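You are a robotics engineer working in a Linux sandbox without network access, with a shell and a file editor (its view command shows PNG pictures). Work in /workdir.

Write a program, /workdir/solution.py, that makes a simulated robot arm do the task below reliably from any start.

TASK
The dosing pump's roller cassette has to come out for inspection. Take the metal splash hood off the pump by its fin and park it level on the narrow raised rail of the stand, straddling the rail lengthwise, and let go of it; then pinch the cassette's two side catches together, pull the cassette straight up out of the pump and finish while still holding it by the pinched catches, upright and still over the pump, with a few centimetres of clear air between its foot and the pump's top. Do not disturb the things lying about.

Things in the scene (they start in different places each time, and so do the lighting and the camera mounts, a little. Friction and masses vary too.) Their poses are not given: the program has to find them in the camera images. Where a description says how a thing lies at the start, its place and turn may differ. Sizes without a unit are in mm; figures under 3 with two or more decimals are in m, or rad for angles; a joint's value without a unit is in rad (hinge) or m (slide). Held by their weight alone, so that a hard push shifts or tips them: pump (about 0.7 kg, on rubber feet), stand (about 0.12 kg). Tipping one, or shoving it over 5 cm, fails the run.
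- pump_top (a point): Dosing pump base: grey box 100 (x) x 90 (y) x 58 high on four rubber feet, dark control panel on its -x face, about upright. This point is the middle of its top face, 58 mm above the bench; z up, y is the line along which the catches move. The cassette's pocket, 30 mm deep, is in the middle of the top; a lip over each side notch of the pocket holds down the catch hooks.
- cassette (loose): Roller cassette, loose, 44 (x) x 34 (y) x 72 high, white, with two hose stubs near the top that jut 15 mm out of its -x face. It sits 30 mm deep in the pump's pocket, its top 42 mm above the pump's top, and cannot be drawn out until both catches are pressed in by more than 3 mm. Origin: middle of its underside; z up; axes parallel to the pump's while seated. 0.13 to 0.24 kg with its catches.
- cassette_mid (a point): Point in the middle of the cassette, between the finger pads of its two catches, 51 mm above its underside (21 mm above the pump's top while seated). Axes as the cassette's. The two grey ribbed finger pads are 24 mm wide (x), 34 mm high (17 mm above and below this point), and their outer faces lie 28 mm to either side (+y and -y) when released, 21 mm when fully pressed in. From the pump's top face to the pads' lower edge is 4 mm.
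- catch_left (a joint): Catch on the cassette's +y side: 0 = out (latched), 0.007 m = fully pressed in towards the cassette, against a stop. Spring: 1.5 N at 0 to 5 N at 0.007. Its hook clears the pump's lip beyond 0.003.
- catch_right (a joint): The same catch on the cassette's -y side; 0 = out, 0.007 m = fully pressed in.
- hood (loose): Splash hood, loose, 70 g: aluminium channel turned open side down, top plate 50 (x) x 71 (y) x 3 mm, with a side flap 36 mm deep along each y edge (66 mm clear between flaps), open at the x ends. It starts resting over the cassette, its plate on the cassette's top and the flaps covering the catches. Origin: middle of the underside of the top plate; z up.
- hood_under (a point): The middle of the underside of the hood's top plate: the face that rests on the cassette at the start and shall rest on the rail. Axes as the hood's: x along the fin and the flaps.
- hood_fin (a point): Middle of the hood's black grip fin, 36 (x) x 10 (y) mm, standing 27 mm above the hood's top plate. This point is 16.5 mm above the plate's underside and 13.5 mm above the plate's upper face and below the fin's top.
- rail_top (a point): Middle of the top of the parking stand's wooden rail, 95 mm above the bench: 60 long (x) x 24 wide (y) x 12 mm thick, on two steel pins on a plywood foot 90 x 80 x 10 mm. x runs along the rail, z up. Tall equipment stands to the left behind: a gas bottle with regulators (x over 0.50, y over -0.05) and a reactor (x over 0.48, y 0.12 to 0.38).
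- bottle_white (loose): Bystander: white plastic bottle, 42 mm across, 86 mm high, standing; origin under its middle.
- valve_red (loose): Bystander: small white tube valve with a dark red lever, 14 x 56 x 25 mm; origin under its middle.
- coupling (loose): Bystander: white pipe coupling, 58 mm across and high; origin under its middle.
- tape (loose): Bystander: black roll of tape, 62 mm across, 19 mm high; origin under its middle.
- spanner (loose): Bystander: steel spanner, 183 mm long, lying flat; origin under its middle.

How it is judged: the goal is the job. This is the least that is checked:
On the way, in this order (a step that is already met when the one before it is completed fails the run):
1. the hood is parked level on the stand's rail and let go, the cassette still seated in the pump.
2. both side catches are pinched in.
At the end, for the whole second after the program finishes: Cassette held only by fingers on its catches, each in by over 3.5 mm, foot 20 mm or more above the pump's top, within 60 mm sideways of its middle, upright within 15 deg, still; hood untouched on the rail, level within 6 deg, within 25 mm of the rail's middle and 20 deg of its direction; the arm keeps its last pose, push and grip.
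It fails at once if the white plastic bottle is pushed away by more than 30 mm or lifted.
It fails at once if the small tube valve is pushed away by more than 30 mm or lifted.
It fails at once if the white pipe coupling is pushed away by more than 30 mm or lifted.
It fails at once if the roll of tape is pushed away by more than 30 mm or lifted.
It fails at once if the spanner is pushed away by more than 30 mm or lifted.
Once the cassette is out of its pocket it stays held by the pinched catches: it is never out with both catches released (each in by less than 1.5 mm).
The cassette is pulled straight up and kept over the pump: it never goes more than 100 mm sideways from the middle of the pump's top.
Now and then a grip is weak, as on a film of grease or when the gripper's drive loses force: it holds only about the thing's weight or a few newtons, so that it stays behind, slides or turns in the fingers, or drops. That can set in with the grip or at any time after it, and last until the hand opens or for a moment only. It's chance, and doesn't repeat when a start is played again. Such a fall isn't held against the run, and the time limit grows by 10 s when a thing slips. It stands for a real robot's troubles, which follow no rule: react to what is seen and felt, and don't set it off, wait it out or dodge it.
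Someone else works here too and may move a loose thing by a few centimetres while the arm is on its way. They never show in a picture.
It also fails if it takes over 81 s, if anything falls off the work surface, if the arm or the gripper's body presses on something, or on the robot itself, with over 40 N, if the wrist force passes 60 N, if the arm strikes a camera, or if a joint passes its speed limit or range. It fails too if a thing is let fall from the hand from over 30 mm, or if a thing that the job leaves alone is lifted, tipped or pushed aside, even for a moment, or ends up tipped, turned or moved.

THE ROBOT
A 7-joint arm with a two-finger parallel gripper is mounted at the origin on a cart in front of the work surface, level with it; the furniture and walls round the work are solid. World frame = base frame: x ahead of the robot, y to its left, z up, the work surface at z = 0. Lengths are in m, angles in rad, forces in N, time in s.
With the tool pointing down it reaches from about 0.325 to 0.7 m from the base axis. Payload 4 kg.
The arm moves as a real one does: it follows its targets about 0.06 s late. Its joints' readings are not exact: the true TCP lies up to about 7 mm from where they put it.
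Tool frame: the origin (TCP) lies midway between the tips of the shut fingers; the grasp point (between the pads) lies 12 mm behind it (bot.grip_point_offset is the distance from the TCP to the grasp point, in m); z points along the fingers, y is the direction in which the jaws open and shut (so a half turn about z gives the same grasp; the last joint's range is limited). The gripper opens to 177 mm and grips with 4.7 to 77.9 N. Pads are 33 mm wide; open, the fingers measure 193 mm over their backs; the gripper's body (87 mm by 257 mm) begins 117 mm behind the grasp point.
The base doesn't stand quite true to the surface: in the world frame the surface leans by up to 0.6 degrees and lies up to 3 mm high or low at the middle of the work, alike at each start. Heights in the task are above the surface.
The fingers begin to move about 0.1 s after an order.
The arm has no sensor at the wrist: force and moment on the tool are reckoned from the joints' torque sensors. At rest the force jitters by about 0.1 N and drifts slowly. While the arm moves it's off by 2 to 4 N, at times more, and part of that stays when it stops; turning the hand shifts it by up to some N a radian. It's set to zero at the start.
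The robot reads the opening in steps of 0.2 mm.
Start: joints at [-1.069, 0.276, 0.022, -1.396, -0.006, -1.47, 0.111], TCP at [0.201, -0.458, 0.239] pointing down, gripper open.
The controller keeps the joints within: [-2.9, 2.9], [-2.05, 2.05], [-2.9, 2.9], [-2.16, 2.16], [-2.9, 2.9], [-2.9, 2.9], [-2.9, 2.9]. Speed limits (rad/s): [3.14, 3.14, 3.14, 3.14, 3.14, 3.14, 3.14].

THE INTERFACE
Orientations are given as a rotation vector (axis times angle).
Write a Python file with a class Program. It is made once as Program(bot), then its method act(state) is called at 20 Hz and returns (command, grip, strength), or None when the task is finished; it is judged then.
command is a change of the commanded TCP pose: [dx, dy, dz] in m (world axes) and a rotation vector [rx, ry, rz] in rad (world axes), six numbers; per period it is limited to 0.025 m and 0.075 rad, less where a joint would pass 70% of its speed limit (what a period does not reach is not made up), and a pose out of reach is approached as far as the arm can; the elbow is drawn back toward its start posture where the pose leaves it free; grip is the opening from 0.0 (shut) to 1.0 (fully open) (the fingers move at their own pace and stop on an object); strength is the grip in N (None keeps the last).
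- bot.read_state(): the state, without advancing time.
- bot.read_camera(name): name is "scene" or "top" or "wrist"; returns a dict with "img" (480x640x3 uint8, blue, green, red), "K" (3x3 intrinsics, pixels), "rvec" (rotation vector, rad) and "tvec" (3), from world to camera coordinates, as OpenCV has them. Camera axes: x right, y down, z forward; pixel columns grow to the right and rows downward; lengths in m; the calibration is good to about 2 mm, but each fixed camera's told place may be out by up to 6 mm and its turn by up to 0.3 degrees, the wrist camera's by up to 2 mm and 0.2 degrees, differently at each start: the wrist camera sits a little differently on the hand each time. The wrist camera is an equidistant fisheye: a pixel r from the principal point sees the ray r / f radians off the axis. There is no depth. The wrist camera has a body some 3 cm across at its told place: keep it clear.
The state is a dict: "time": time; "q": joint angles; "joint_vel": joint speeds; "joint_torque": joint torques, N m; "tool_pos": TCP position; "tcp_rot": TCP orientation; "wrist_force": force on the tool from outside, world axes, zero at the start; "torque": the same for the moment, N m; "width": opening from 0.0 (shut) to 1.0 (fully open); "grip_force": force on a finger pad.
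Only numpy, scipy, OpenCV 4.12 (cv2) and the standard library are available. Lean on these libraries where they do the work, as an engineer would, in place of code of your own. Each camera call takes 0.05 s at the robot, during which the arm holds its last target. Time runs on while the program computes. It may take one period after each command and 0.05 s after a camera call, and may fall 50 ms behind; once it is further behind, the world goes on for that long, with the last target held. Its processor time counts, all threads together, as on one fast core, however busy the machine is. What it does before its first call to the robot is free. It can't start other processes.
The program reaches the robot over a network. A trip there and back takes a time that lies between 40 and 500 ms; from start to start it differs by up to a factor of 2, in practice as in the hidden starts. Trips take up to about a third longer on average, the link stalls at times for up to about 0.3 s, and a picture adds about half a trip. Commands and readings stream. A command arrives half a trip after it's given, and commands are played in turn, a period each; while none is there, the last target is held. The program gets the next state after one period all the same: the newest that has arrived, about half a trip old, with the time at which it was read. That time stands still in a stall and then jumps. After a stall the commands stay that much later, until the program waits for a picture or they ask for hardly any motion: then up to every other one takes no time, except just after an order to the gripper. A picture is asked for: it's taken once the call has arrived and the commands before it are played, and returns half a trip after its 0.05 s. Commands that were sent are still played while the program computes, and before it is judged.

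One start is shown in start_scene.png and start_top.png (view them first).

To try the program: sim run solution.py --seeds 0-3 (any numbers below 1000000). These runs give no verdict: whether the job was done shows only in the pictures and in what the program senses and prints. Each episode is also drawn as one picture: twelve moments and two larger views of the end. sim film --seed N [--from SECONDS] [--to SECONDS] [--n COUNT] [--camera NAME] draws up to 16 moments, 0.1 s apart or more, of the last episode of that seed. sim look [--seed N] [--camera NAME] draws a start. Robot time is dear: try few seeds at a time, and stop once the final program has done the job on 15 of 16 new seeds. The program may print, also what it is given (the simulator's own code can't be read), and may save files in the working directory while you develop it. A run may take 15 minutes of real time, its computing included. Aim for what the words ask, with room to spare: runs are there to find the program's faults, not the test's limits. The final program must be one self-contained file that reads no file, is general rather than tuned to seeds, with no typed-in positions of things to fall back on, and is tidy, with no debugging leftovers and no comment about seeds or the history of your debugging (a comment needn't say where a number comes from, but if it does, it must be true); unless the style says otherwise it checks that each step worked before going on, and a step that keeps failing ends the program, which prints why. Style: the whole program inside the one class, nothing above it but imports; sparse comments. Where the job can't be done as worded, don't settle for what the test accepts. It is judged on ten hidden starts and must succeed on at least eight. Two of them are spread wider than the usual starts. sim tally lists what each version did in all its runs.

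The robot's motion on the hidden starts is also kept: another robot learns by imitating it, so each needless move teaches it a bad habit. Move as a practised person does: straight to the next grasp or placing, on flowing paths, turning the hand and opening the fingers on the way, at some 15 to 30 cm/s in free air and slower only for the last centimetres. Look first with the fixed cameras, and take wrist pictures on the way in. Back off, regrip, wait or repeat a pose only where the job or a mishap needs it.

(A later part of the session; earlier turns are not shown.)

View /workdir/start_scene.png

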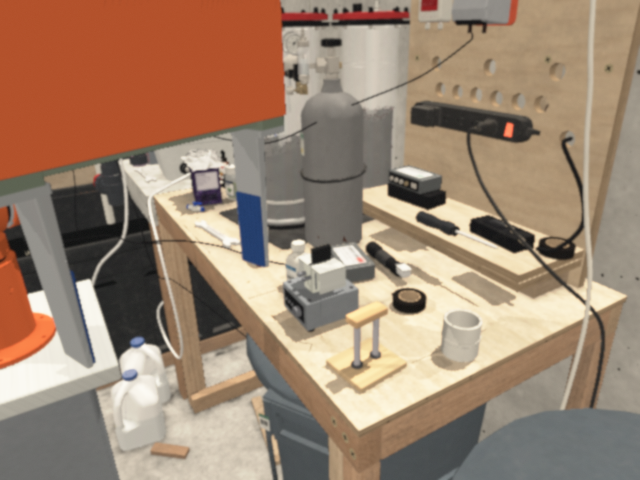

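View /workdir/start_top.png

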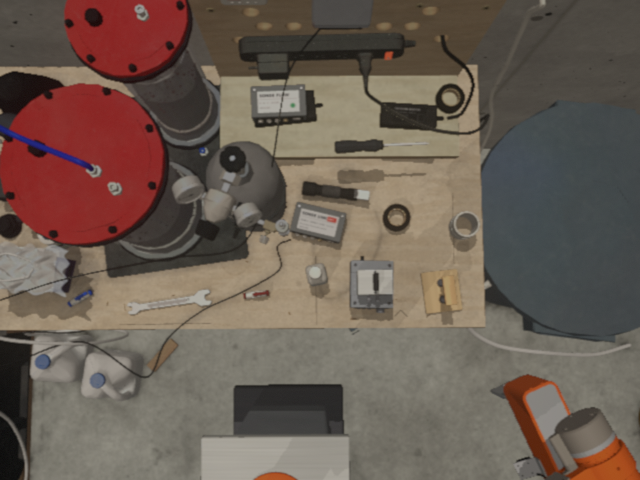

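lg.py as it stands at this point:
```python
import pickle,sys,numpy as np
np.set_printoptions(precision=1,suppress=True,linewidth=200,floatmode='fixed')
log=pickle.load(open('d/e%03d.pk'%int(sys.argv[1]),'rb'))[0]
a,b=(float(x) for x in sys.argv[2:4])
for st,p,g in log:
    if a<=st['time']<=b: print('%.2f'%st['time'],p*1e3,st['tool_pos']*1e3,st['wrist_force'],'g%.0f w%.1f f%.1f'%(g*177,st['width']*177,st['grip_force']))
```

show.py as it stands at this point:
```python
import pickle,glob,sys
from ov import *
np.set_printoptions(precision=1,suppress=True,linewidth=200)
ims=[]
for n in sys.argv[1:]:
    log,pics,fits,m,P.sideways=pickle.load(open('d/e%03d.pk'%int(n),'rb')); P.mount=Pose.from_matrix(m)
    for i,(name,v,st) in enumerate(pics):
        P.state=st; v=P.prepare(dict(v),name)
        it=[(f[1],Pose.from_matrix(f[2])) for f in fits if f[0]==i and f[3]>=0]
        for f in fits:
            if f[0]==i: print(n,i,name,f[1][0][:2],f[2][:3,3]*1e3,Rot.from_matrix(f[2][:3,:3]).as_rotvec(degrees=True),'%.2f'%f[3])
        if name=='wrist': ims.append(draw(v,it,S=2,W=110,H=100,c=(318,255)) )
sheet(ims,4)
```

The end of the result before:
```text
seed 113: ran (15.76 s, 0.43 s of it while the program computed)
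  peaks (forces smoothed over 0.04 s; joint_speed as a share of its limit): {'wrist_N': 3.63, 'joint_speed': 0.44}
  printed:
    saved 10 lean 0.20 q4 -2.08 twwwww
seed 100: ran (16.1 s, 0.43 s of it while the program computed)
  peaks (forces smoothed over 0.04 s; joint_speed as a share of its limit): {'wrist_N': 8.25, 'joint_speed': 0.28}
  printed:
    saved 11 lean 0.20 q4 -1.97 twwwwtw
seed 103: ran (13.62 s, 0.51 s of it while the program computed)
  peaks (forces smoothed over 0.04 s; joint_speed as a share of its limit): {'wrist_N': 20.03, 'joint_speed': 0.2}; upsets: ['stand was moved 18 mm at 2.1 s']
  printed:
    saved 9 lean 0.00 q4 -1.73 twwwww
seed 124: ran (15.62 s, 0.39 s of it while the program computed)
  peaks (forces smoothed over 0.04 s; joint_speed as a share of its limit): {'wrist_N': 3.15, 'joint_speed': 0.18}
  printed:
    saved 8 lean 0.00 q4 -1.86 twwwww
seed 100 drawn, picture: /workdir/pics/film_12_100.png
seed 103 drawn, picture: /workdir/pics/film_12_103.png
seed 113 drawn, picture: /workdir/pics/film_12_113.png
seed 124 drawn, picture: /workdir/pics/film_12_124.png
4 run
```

```bash
cd /workdir; python3 show.py 9 10 11 8; sed -i 's/sheet(ims,4)/sheet(ims,5)/' show.py; python3 show.py 9 10 11 8 >/dev/null; python3 lg.py 9 2.5 14 | awk 'NR%2'
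```

View /workdir/m.png

View /workdir/pics/film_12_113.png

```text
9 0 top (0.05, 0.045) [ 490. -251.    0.] [ 0.   0.  18.3] -0.54
9 0 top (0.05, 0.045) [ 490.9 -250.8    0. ] [ 0. -0. 19.] 0.80
9 0 top (0.045, 0.04) [ 451. -170.    0.] [ 0.   0.  18.3] -0.36
9 0 top (0.045, 0.04) [ 451.7 -169.9    0. ] [-0.  -0.  19.6] 0.51
9 1 wrist (0.05, 0.045) [ 494.9 -258.8    0. ] [ 0.  0. 19.] -0.39
9 1 wrist (0.025, 0.0355) [ 493.7 -260.7   94.1] [ 0.  -0.  19.2] 0.89
9 1 wrist (0.05, 0.045) [ 495.6 -256.3   -5.5] [-0.   0.1 19.7] 0.91
9 1 wrist (0.025, 0.0355) [ 493.7 -260.7   94.4] [ 0.  -0.  19.2] 0.89
9 2 wrist (0.025, 0.0355) [ 428.3 -176.6  151.2] [ 0.  -0.1 19.4] 0.92
9 2 wrist (0.025, 0.0355) [ 428.2 -176.6  151.1] [-0.   0.1 19.4] 0.92
9 2 wrist (0.025, 0.0355) [ 428.2 -176.6  150.9] [-0.1  0.3 19.4] 0.90
9 2 wrist (0.045, 0.04) [ 447.7 -171.9    0. ] [ 0.   0.  19.6] -0.22
9 2 wrist (0.045, 0.04) [ 447.5 -172.2   -2.9] [ 0.2 -0.2 19.5] 0.72
9 3 wrist (0.025, 0.0355) [ 447.6 -172.9   91.6] [ 0.1 -0.1 19.3] 0.94
9 3 wrist (0.025, 0.0355) [ 447.6 -172.9   91.5] [ 0.1  0.  19.4] 0.94
9 3 wrist (0.025, 0.0355) [ 447.5 -172.9   91.2] [ 0.1  0.1 19.4] 0.94
9 3 wrist (0.045, 0.04) [ 446.9 -172.3   -3. ] [ 0.2 -0.2 20. ] 1.00
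9 4 wrist (0.025, 0.0355) [ 447.3 -174.6   92.1] [ 0.   0.  19.5] -0.41
9 4 wrist (0.025, 0.0355) [ 448.  -173.8   92.1] [ 0.  -0.  19.5] 0.71
9 4 wrist (0.05, 0.045) [ 495.6 -256.3   -5.5] [ 0.   0.  19.7] -0.57
9 4 wrist (0.05, 0.045) [ 495.4 -256.7   -5.5] [ 0.   0.1 19.9] 0.94
9 4 wrist (0.022, 0.017) [ 494.9 -257.2   22.4] [ 0.   0.  19.9] 0.88
9 5 wrist (0.022, 0.017) [ 495.3 -255.7   90.8] [ 0.1 -0.4 19.7] 0.72
9 5 wrist (0.022, 0.017) [ 495.2 -255.7   90.8] [ 0.1 -0.4 19.7] 0.73
9 5 wrist (0.022, 0.017) [ 498.5 -254.7   85.7] [-0.2  1.5 19.5] 0.09
9 5 wrist (0.022, 0.017) [ 499.8 -254.3   86.6] [-0.3  1.7 19. ] 0.13
10 0 top (0.05, 0.045) [ 487. -356.    0.] [0.  0.  4.6] -0.55
10 0 top (0.05, 0.045) [ 485.7 -358.4   -0. ] [-0.  -0.   4.3] 0.90
10 0 top (0.045, 0.04) [505. -92.   0.] [  0.    0.  -13.8] -0.47
10 0 top (0.045, 0.04) [505.6 -90.9  -0. ] [  0.   -0.  -13.3] 0.85
10 1 wrist (0.05, 0.045) [ 487.7 -360.4   -0. ] [0.  0.  4.3] -0.40
10 1 wrist (0.025, 0.0355) [ 487.8 -361.3   97.5] [-0.1 -0.   5.6] 0.92
10 1 wrist (0.05, 0.045) [ 488.9 -358.9   -4.2] [-0.   0.   4.7] 0.91
10 1 wrist (0.025, 0.0355) [ 487.9 -361.3   95.9] [-0.1 -0.1  5.6] 0.90
10 2 wrist (0.025, 0.0355) [457.5 -78.8 153.5] [  0.2  -0.5 -13.6] 1.00
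10 2 wrist (0.025, 0.0355) [457.5 -78.8 153.2] [  0.1  -0.6 -13.6] 1.00
10 2 wrist (0.025, 0.0355) [457.5 -78.9 153. ] [  0.1  -0.6 -13.6] 1.00
10 2 wrist (0.045, 0.04) [507.6 -90.9  -0. ] [  0.    0.  -13.3] -0.28
10 2 wrist (0.045, 0.04) [506.6 -89.9   0.3] [  0.3  -0.3 -12.9] 1.00
10 3 wrist (0.025, 0.0355) [504.2 -89.   96.8] [  0.3  -0.6 -13.1] 1.00
10 3 wrist (0.025, 0.0355) [504.2 -89.   96.6] [  0.3  -0.6 -13.1] 1.00
10 3 wrist (0.025, 0.0355) [504.3 -89.1  96.3] [  0.3  -0.6 -13.1] 1.00
10 3 wrist (0.045, 0.04) [506.4 -89.8   0.1] [  0.4  -0.2 -12.9] 1.00
10 4 wrist (0.025, 0.0355) [504.1 -94.4  95.3] [  0.    0.  -12.9] -0.61
10 4 wrist (0.025, 0.0355) [504.3 -91.6  95.3] [ -0.  -0. -14.] 0.61
10 4 wrist (0.05, 0.045) [ 488.9 -358.9   -4.2] [0.  0.  4.7] -0.59
10 4 wrist (0.05, 0.045) [ 489.1 -358.4   -6.1] [0.  0.  4.8] 0.96
10 4 wrist (0.022, 0.017) [ 489.  -358.6   22.1] [0.  0.  5.3] 0.97
10 5 wrist (0.022, 0.017) [ 488.3 -358.6   91.8] [-0.   0.3  5. ] 0.88
10 5 wrist (0.022, 0.017) [ 489.7 -358.4   92.1] [ 0.  -0.8  5. ] 0.97
10 5 wrist (0.022, 0.017) [ 489.7 -358.4   92.1] [ 0.  -0.8  5. ] 0.97
10 5 wrist (0.022, 0.017) [ 489.7 -358.4   92.1] [ 0.  -0.8  5. ] 0.97
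11 0 top (0.05, 0.045) [ 613. -377.    0.] [ 0.   0.  -4.6] -0.57
11 0 top (0.05, 0.045) [ 612.1 -378.2   -0. ] [-0.  -0.  -6.8] 0.67
11 0 top (0.045, 0.04) [ 448. -137.    0.] [ 0.   0.  -4.6] -0.51
11 0 top (0.045, 0.04) [ 446.1 -136.7    0. ] [-0.   0.  -4.2] 0.85
11 1 wrist (0.05, 0.045) [ 622.1 -366.2   -0. ] [ 0.   0.  -6.8] -0.42
11 1 wrist (0.025, 0.0355) [ 621.3 -366.5   95.2] [ 0.1 -0.1 -5.6] 0.80
11 1 wrist (0.05, 0.045) [ 621.2 -366.6   -5.6] [ 0. -0. -6.] 0.94
11 1 wrist (0.025, 0.0355) [ 621.3 -366.6   94.3] [ 0.2 -0.1 -5.7] 0.79
11 2 wrist (0.025, 0.0355) [ 408.  -133.1  152.5] [ 0.1  0.  -4.7] 0.97
11 2 wrist (0.025, 0.0355) [ 407.9 -133.1  152.4] [ 0.1  0.2 -4.7] 0.94
11 2 wrist (0.025, 0.0355) [ 408.  -133.1  152.2] [ 0.1  0.2 -4.7] 0.94
11 2 wrist (0.045, 0.04) [ 454.1 -124.7    0. ] [ 0.   0.  -4.2] -0.37
11 2 wrist (0.045, 0.04) [ 453.6 -124.9   -3.2] [ 0.4 -0.2 -4. ] 1.00
11 3 wrist (0.025, 0.0355) [ 450.9 -127.1   94. ] [ 0.4 -0.1 -4.2] 1.00
11 3 wrist (0.025, 0.0355) [ 450.9 -127.1   93.9] [ 0.4 -0.1 -4.2] 1.00
11 3 wrist (0.025, 0.0355) [ 450.9 -127.1   93.7] [ 0.4 -0.1 -4.2] 1.00
11 3 wrist (0.045, 0.04) [ 453.2 -124.8   -3.3] [ 0.4 -0.2 -4.2] 0.98
11 4 wrist (0.025, 0.0355) [ 437.4 -141.5   91.8] [ 0.   0.  -9.7] -0.00
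11 4 wrist (0.025, 0.0355) [ 437.4 -141.5   91.8] [ 0.   0.  -9.7] 0.00
11 4 wrist (0.05, 0.045) [ 621.2 -366.6   -5.6] [ 0.  0. -6.] -0.57
11 4 wrist (0.05, 0.045) [ 621.  -367.    -6.8] [ 0. -0. -6.] 0.94
11 4 wrist (0.022, 0.017) [ 620.6 -367.3   21.1] [ 0.  -0.  -6.2] 1.00
11 5 top (0.025, 0.0355) [ 445.4 -139.5   91.8] [ 0.  0. -4.] -0.67
11 5 top (0.025, 0.0355) [ 445.5 -139.8   91.8] [-0.  -0.  -4.6] 1.00
11 6 wrist (0.022, 0.017) [ 621.  -367.8   89.6] [-0.  -0.3 -6.2] 0.87
11 6 wrist (0.022, 0.017) [ 621.  -367.8   89.6] [-0.  -0.3 -6.2] 0.87
11 6 wrist (0.022, 0.017) [ 621.  -367.8   89.6] [-0.  -0.2 -6.2] 0.87
11 6 wrist (0.022, 0.017) [ 621.  -367.8   89.7] [-0.  -0.2 -6.2] 0.87
8 0 top (0.05, 0.045) [457. -56.   0.] [0.  0.  9.2] -0.51
8 0 top (0.05, 0.045) [454.  -52.3  -0. ] [0.  0.  9.9] 0.76
8 0 top (0.045, 0.04) [ 490. -332.    0.] [0.  0.  4.6] -0.61
8 0 top (0.045, 0.04) [ 489.7 -332.3   -0. ] [ 0.  -0.   3.6] 1.00
8 1 wrist (0.05, 0.045) [452.  -48.3  -0. ] [0.  0.  9.9] -0.44
8 1 wrist (0.025, 0.0355) [451.3 -48.9  96.8] [ 0.1 -0.  11. ] 0.84
8 1 wrist (0.05, 0.045) [448.7 -47.   -3.4] [ 0.   0.1 10.4] 0.79
8 1 wrist (0.025, 0.0355) [451.2 -48.8  96.5] [ 0.1 -0.  11.1] 0.80
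8 2 wrist (0.025, 0.0355) [ 461.2 -337.1  152.9] [-0.2  0.2  3.1] 0.95
8 2 wrist (0.025, 0.0355) [ 461.1 -337.2  152.6] [-0.2  0.3  3. ] 0.95
8 2 wrist (0.025, 0.0355) [ 461.1 -337.2  152.3] [-0.2  0.2  3. ] 0.95
8 2 wrist (0.045, 0.04) [ 489.7 -330.3   -0. ] [0.  0.  3.6] -0.33
8 2 wrist (0.045, 0.04) [ 488.6 -330.5   -4.8] [ 0.4 -0.2  4.4] 1.00
8 3 wrist (0.025, 0.0355) [ 488.2 -329.4   92.5] [ 0.4 -0.2  4.1] 0.92
8 3 wrist (0.025, 0.0355) [ 488.1 -329.4   92.3] [ 0.4 -0.1  4.1] 0.92
8 3 wrist (0.025, 0.0355) [ 488.1 -329.4   92.1] [ 0.4 -0.1  4.1] 0.94
8 3 wrist (0.045, 0.04) [ 487.6 -330.3   -5. ] [ 0.4 -0.2  4.2] 0.91
8 4 wrist (0.025, 0.0355) [ 490.2 -329.2   90.1] [0.  0.  4.4] -0.37
8 4 wrist (0.025, 0.0355) [ 490.5 -329.8   90.1] [ 0.  -0.   4.3] 0.85
8 4 wrist (0.05, 0.045) [448.7 -47.   -3.4] [ 0.   0.  10.4] -0.53
8 4 wrist (0.05, 0.045) [448.5 -47.2  -4.1] [ 0.   0.1 10.6] 0.79
8 4 wrist (0.022, 0.017) [447.9 -47.8  23.9] [ 0.   0.  10.6] 0.88
8 5 wrist (0.022, 0.017) [449.5 -47.8  92.4] [ 0.1 -0.8 10.3] 0.89
8 5 wrist (0.022, 0.017) [449.5 -47.8  92.3] [ 0.  -0.8 10.3] 0.89
8 5 wrist (0.022, 0.017) [448.8 -47.8  90. ] [-0.4  3.7 10.3] 0.33
8 5 wrist (0.022, 0.017) [448.8 -47.8  90. ] [-0.4  3.8 10.4] 0.37
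2.53 [ 490.9 -251.0  149.8] [ 471.2 -262.2  157.0] [-0.6 -1.3 -1.6] g40 w40.0 f0.0
2.98 [ 491.4 -252.7  147.2] [ 487.6 -253.6  151.9] [-1.1  2.1 -1.9] g40 w40.0 f0.0
3.08 [ 492.6 -256.9  140.3] [ 486.9 -255.1  151.7] [-0.5  3.8 -1.0] g40 w40.0 f0.0
3.17 [ 493.5 -260.0  131.9] [ 487.5 -256.0  150.6] [-1.8  3.4 -0.2] g40 w40.0 f0.0
3.27 [ 493.7 -260.7  124.2] [ 489.6 -256.9  145.4] [-1.4  1.0  2.3] g40 w40.0 f0.0
3.38 [ 493.7 -260.7  116.7] [ 493.4 -259.5  137.9] [-1.4  1.7 -0.4] g40 w40.0 f0.0
3.48 [ 493.7 -260.7  109.9] [ 494.1 -263.0  129.9] [-0.2  0.7 -1.7] g40 w40.0 f0.0
3.57 [ 493.7 -260.7  106.2] [ 492.8 -263.8  122.6] [0.1 0.5 0.8] g40 w40.0 f0.0
3.67 [ 493.7 -260.7  105.4] [ 492.0 -263.4  114.6] [-2.0  0.7  1.0] g40 w40.0 f0.0
3.77 [ 493.7 -260.7  105.4] [ 492.1 -262.4  109.3] [-0.5  1.7 -0.4] g40 w40.0 f0.0
3.88 [ 493.7 -260.7  105.4] [ 492.6 -261.0  107.2] [0.1 1.8 0.6] g0 w40.0 f0.0
3.98 [ 493.7 -260.7  105.4] [ 492.2 -260.5  106.5] [0.2 1.0 0.1] g0 w40.0 f0.0
4.08 [ 493.7 -260.7  105.4] [ 492.2 -258.8  105.8] [-3.1  0.9 -1.6] g0 w40.0 f0.0
4.17 [ 493.7 -260.7  105.4] [ 492.5 -258.6  106.0] [-1.0  1.5 -1.3] g0 w27.7 f0.0
4.27 [ 493.7 -260.7  105.4] [ 492.8 -259.4  106.4] [-1.5  1.4 -0.2] g0 w10.3 f0.0
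4.37 [ 493.7 -260.7  106.9] [ 492.9 -259.5  106.5] [-2.1  2.0 -0.2] g0 w9.9 f25.0
4.47 [ 493.7 -260.7  114.0] [ 493.1 -259.8  106.7] [-1.8  1.9 -0.8] g0 w9.9 f25.0
4.58 [ 493.7 -260.7  126.9] [ 493.4 -259.9  107.0] [-1.9  1.5 -2.1] g0 w9.9 f25.0
4.67 [ 493.7 -260.7  141.1] [ 493.6 -259.9  109.4] [-0.3  0.7 -2.4] g0 w9.9 f25.0
4.78 [ 492.3 -258.9  153.9] [ 492.8 -259.6  117.5] [-1.6  3.0 -3.1] g0 w9.9 f25.0
4.87 [ 485.0 -249.7  160.7] [ 493.4 -260.0  130.9] [-0.3  1.4 -0.9] g0 w9.9 f25.0
4.97 [ 471.9 -233.2  161.5] [ 493.5 -259.9  146.3] [ 0.5 -1.5 -2.1] g0 w9.9 f25.0
5.06 [ 457.3 -214.9  160.9] [ 490.7 -257.8  156.0] [-0.1 -0.3 -2.3] g0 w9.9 f25.0
5.17 [ 443.0 -196.9  160.2] [ 478.3 -247.5  163.9] [ 0.3  0.3 -0.9] g0 w9.9 f25.0
5.28 [ 432.4 -183.5  159.7] [ 464.6 -228.8  164.1] [-0.0 -0.6 -2.4] g0 w9.9 f25.0
5.37 [ 428.5 -178.6  159.6] [ 453.2 -208.3  163.6] [-3.5 -0.5 -0.8] g0 w9.9 f25.0
5.47 [ 428.3 -178.3  159.3] [ 437.9 -189.2  163.3] [-0.2  1.0 -1.2] g0 w9.9 f25.0
6.05 [ 430.4 -177.7  156.6] [ 427.9 -177.5  161.4] [-1.7  1.2 -0.3] g0 w9.9 f25.0
6.15 [ 436.0 -176.3  149.0] [ 427.9 -177.5  161.3] [-1.8  1.3 -0.2] g0 w9.9 f25.0
6.26 [ 442.7 -174.5  139.1] [ 428.5 -177.9  161.1] [-1.8  1.2  0.5] g0 w9.9 f25.0
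6.35 [ 446.5 -173.6  129.9] [ 432.2 -177.2  156.8] [-1.6  1.4  0.6] g0 w9.9 f4.6
6.44 [ 447.2 -173.4  121.7] [ 438.2 -175.5  148.3] [-0.5  2.1 -1.5] g0 w9.9 f25.0
6.56 [ 447.2 -173.4  114.5] [ 446.0 -173.5  136.0] [-2.1  0.1 -2.5] g0 w9.9 f25.0
6.66 [ 447.2 -173.4  110.5] [ 447.8 -172.9  127.1] [-2.1  0.4 -1.6] g0 w9.9 f25.0
6.74 [ 447.2 -173.4  109.7] [ 447.5 -172.8  120.5] [-1.0  0.7 -0.8] g0 w9.9 f25.0
6.85 [ 447.2 -173.4  109.7] [ 447.0 -172.7  113.8] [-1.1  1.9 -0.7] g0 w9.9 f25.0
6.95 [ 447.2 -173.4  108.7] [ 447.0 -172.7  111.4] [-0.6  1.1 -2.2] g0 w9.9 f25.0
7.05 [ 447.2 -173.4  105.9] [ 446.7 -172.8  111.0] [ 0.1  0.3 -1.4] g0 w9.9 f25.0
7.16 [ 447.2 -173.4  103.9] [ 446.1 -173.2  110.4] [-0.0  1.8  0.4] g0 w9.9 f25.0
7.26 [ 447.2 -173.4  103.7] [ 446.8 -173.3  109.2] [-0.1  0.8 -1.1] g0 w9.9 f25.0
7.62 [ 447.2 -173.4  103.7] [ 447.7 -173.5  106.5] [0.1 2.6 6.8] g76 w9.9 f25.0
7.72 [ 447.2 -173.4  103.7] [ 447.7 -173.6  106.5] [0.1 3.1 9.8] g76 w9.9 f25.0
7.82 [ 447.2 -173.3  105.1] [ 447.8 -173.9  106.1] [-2.7  3.4 19.1] g76 w9.9 f25.0
7.92 [ 447.2 -173.3  112.3] [ 448.1 -173.8  103.8] [-0.5  1.5 -2.0] g76 w14.1 f0.0
8.03 [ 447.2 -173.1  125.4] [ 447.0 -173.3  102.8] [-0.6 -1.1 -1.3] g76 w31.6 f0.0
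8.12 [ 448.3 -175.0  138.0] [ 445.6 -172.8  103.5] [-1.6 -0.2 -1.6] g76 w49.4 f0.0
8.22 [ 454.4 -185.4  143.0] [ 444.1 -172.3  113.8] [-2.4  0.9 -2.1] g76 w70.1 f0.0
8.32 [ 465.3 -204.1  140.5] [ 445.3 -172.9  128.2] [-2.3  0.3 -1.5] g76 w75.3 f0.0
8.42 [ 477.5 -225.0  136.1] [ 448.5 -176.3  138.2] [-2.9  2.2 -0.4] g76 w75.8 f0.0
8.52 [ 488.5 -243.7  132.2] [ 457.9 -189.5  141.5] [-0.6  2.9 -0.4] g76 w76.0 f0.0
8.62 [ 494.6 -254.1  130.0] [ 470.5 -210.7  137.2] [-2.6  2.7 -1.4] g76 w76.0 f0.0
8.72 [ 495.8 -256.2  129.5] [ 482.5 -232.3  132.6] [-1.3 -0.3 -0.4] g76 w76.0 f0.0
9.18 [ 495.7 -256.2  128.3] [ 495.6 -255.1  128.4] [-1.2  1.8 -0.7] g76 w76.0 f0.0
9.28 [ 495.5 -256.5  122.0] [ 495.9 -254.9  128.5] [-1.4  2.2 -1.0] g76 w76.0 f0.0
9.38 [ 495.2 -257.0  111.2] [ 495.9 -254.8  128.2] [-2.4  2.8 -0.6] g76 w76.0 f0.0
9.47 [ 495.0 -257.2  101.0] [ 496.5 -255.1  125.7] [-1.6  2.3  0.5] g76 w76.0 f0.0
9.57 [ 495.0 -257.3   92.7] [ 497.4 -256.2  116.3] [-1.2  2.7 -0.7] g76 w76.0 f0.0
9.68 [ 495.0 -257.3   84.9] [ 495.8 -257.1  105.1] [-2.1  1.2  0.9] g76 w76.0 f0.0
9.78 [ 495.0 -257.3   77.1] [ 494.9 -257.7   95.5] [-2.3  0.1  0.2] g76 w76.0 f0.0
9.88 [ 495.0 -257.3   70.1] [ 494.5 -258.2   87.5] [-1.9 -1.3 -1.4] g76 w76.0 f0.0
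9.97 [ 494.9 -257.3   66.2] [ 494.3 -258.4   79.7] [-1.3 -0.6  0.7] g76 w76.0 f0.0
10.07 [ 494.9 -257.3   65.4] [ 494.3 -258.1   72.1] [-1.2  1.8 -1.7] g76 w76.0 f0.0
10.18 [ 494.9 -257.3   65.4] [ 494.2 -257.7   66.3] [-1.7  0.1  0.4] g76 w76.0 f0.0
10.28 [ 494.9 -257.3   65.4] [ 494.4 -257.4   64.1] [-1.7  1.9 -1.7] g0 w76.0 f0.0
10.38 [ 494.9 -257.3   65.4] [ 494.7 -257.1   64.0] [-1.5  3.5  0.5] g0 w76.0 f0.0
10.47 [ 494.9 -257.3   65.4] [ 494.9 -256.3   63.8] [-1.2  0.8 -0.2] g0 w76.0 f0.0
10.57 [ 494.9 -257.3   65.4] [ 494.8 -256.3   63.7] [-1.7  0.9 -0.5] g0 w65.2 f0.0
10.66 [ 494.9 -257.3   65.4] [ 494.7 -256.4   63.8] [-3.1  0.9  1.4] g0 w47.9 f3.5
10.78 [ 494.9 -257.3   66.2] [ 494.9 -256.6   64.3] [-3.2  1.0  2.6] g0 w39.3 f25.0
10.88 [ 494.9 -257.3   69.9] [ 495.0 -256.6   64.2] [-2.4  1.4  4.7] g0 w39.5 f25.0
10.97 [ 494.9 -257.3   76.8] [ 494.9 -256.6   64.2] [-2.6  0.8  4.2] g0 w39.3 f25.0
11.07 [ 494.9 -257.3   84.3] [ 494.9 -256.4   64.4] [-2.7  1.2 -3.1] g0 w39.3 f25.0
11.17 [ 494.9 -257.3   91.9] [ 494.2 -256.8   67.2] [-2.4 -1.8 -3.8] g0 w39.1 f25.0
11.28 [ 494.9 -257.3   99.4] [ 494.0 -257.0   75.7] [-0.4  0.2 -2.3] g0 w39.3 f25.0
11.38 [ 494.9 -257.3  107.0] [ 494.3 -257.0   84.5] [-2.1  0.9 -4.2] g0 w39.3 f25.0
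11.47 [ 494.9 -257.3  114.6] [ 494.4 -257.0   92.9] [-0.9  1.8 -3.8] g0 w39.3 f25.0
11.56 [ 494.9 -257.3  122.1] [ 494.7 -256.5   99.6] [-2.2  0.4 -1.9] g0 w39.3 f25.0
11.67 [ 494.9 -257.3  129.0] [ 495.3 -255.9  108.1] [-1.2  1.3 -3.0] g0 w39.3 f25.0
11.78 [ 494.9 -257.3  132.7] [ 495.7 -255.3  116.4] [-1.7  1.3 -2.4] g0 w39.3 f25.0
11.88 [ 494.9 -257.3  133.5] [ 495.8 -255.4  124.0] [-1.6  0.2 -2.4] g0 w39.3 f25.0
```

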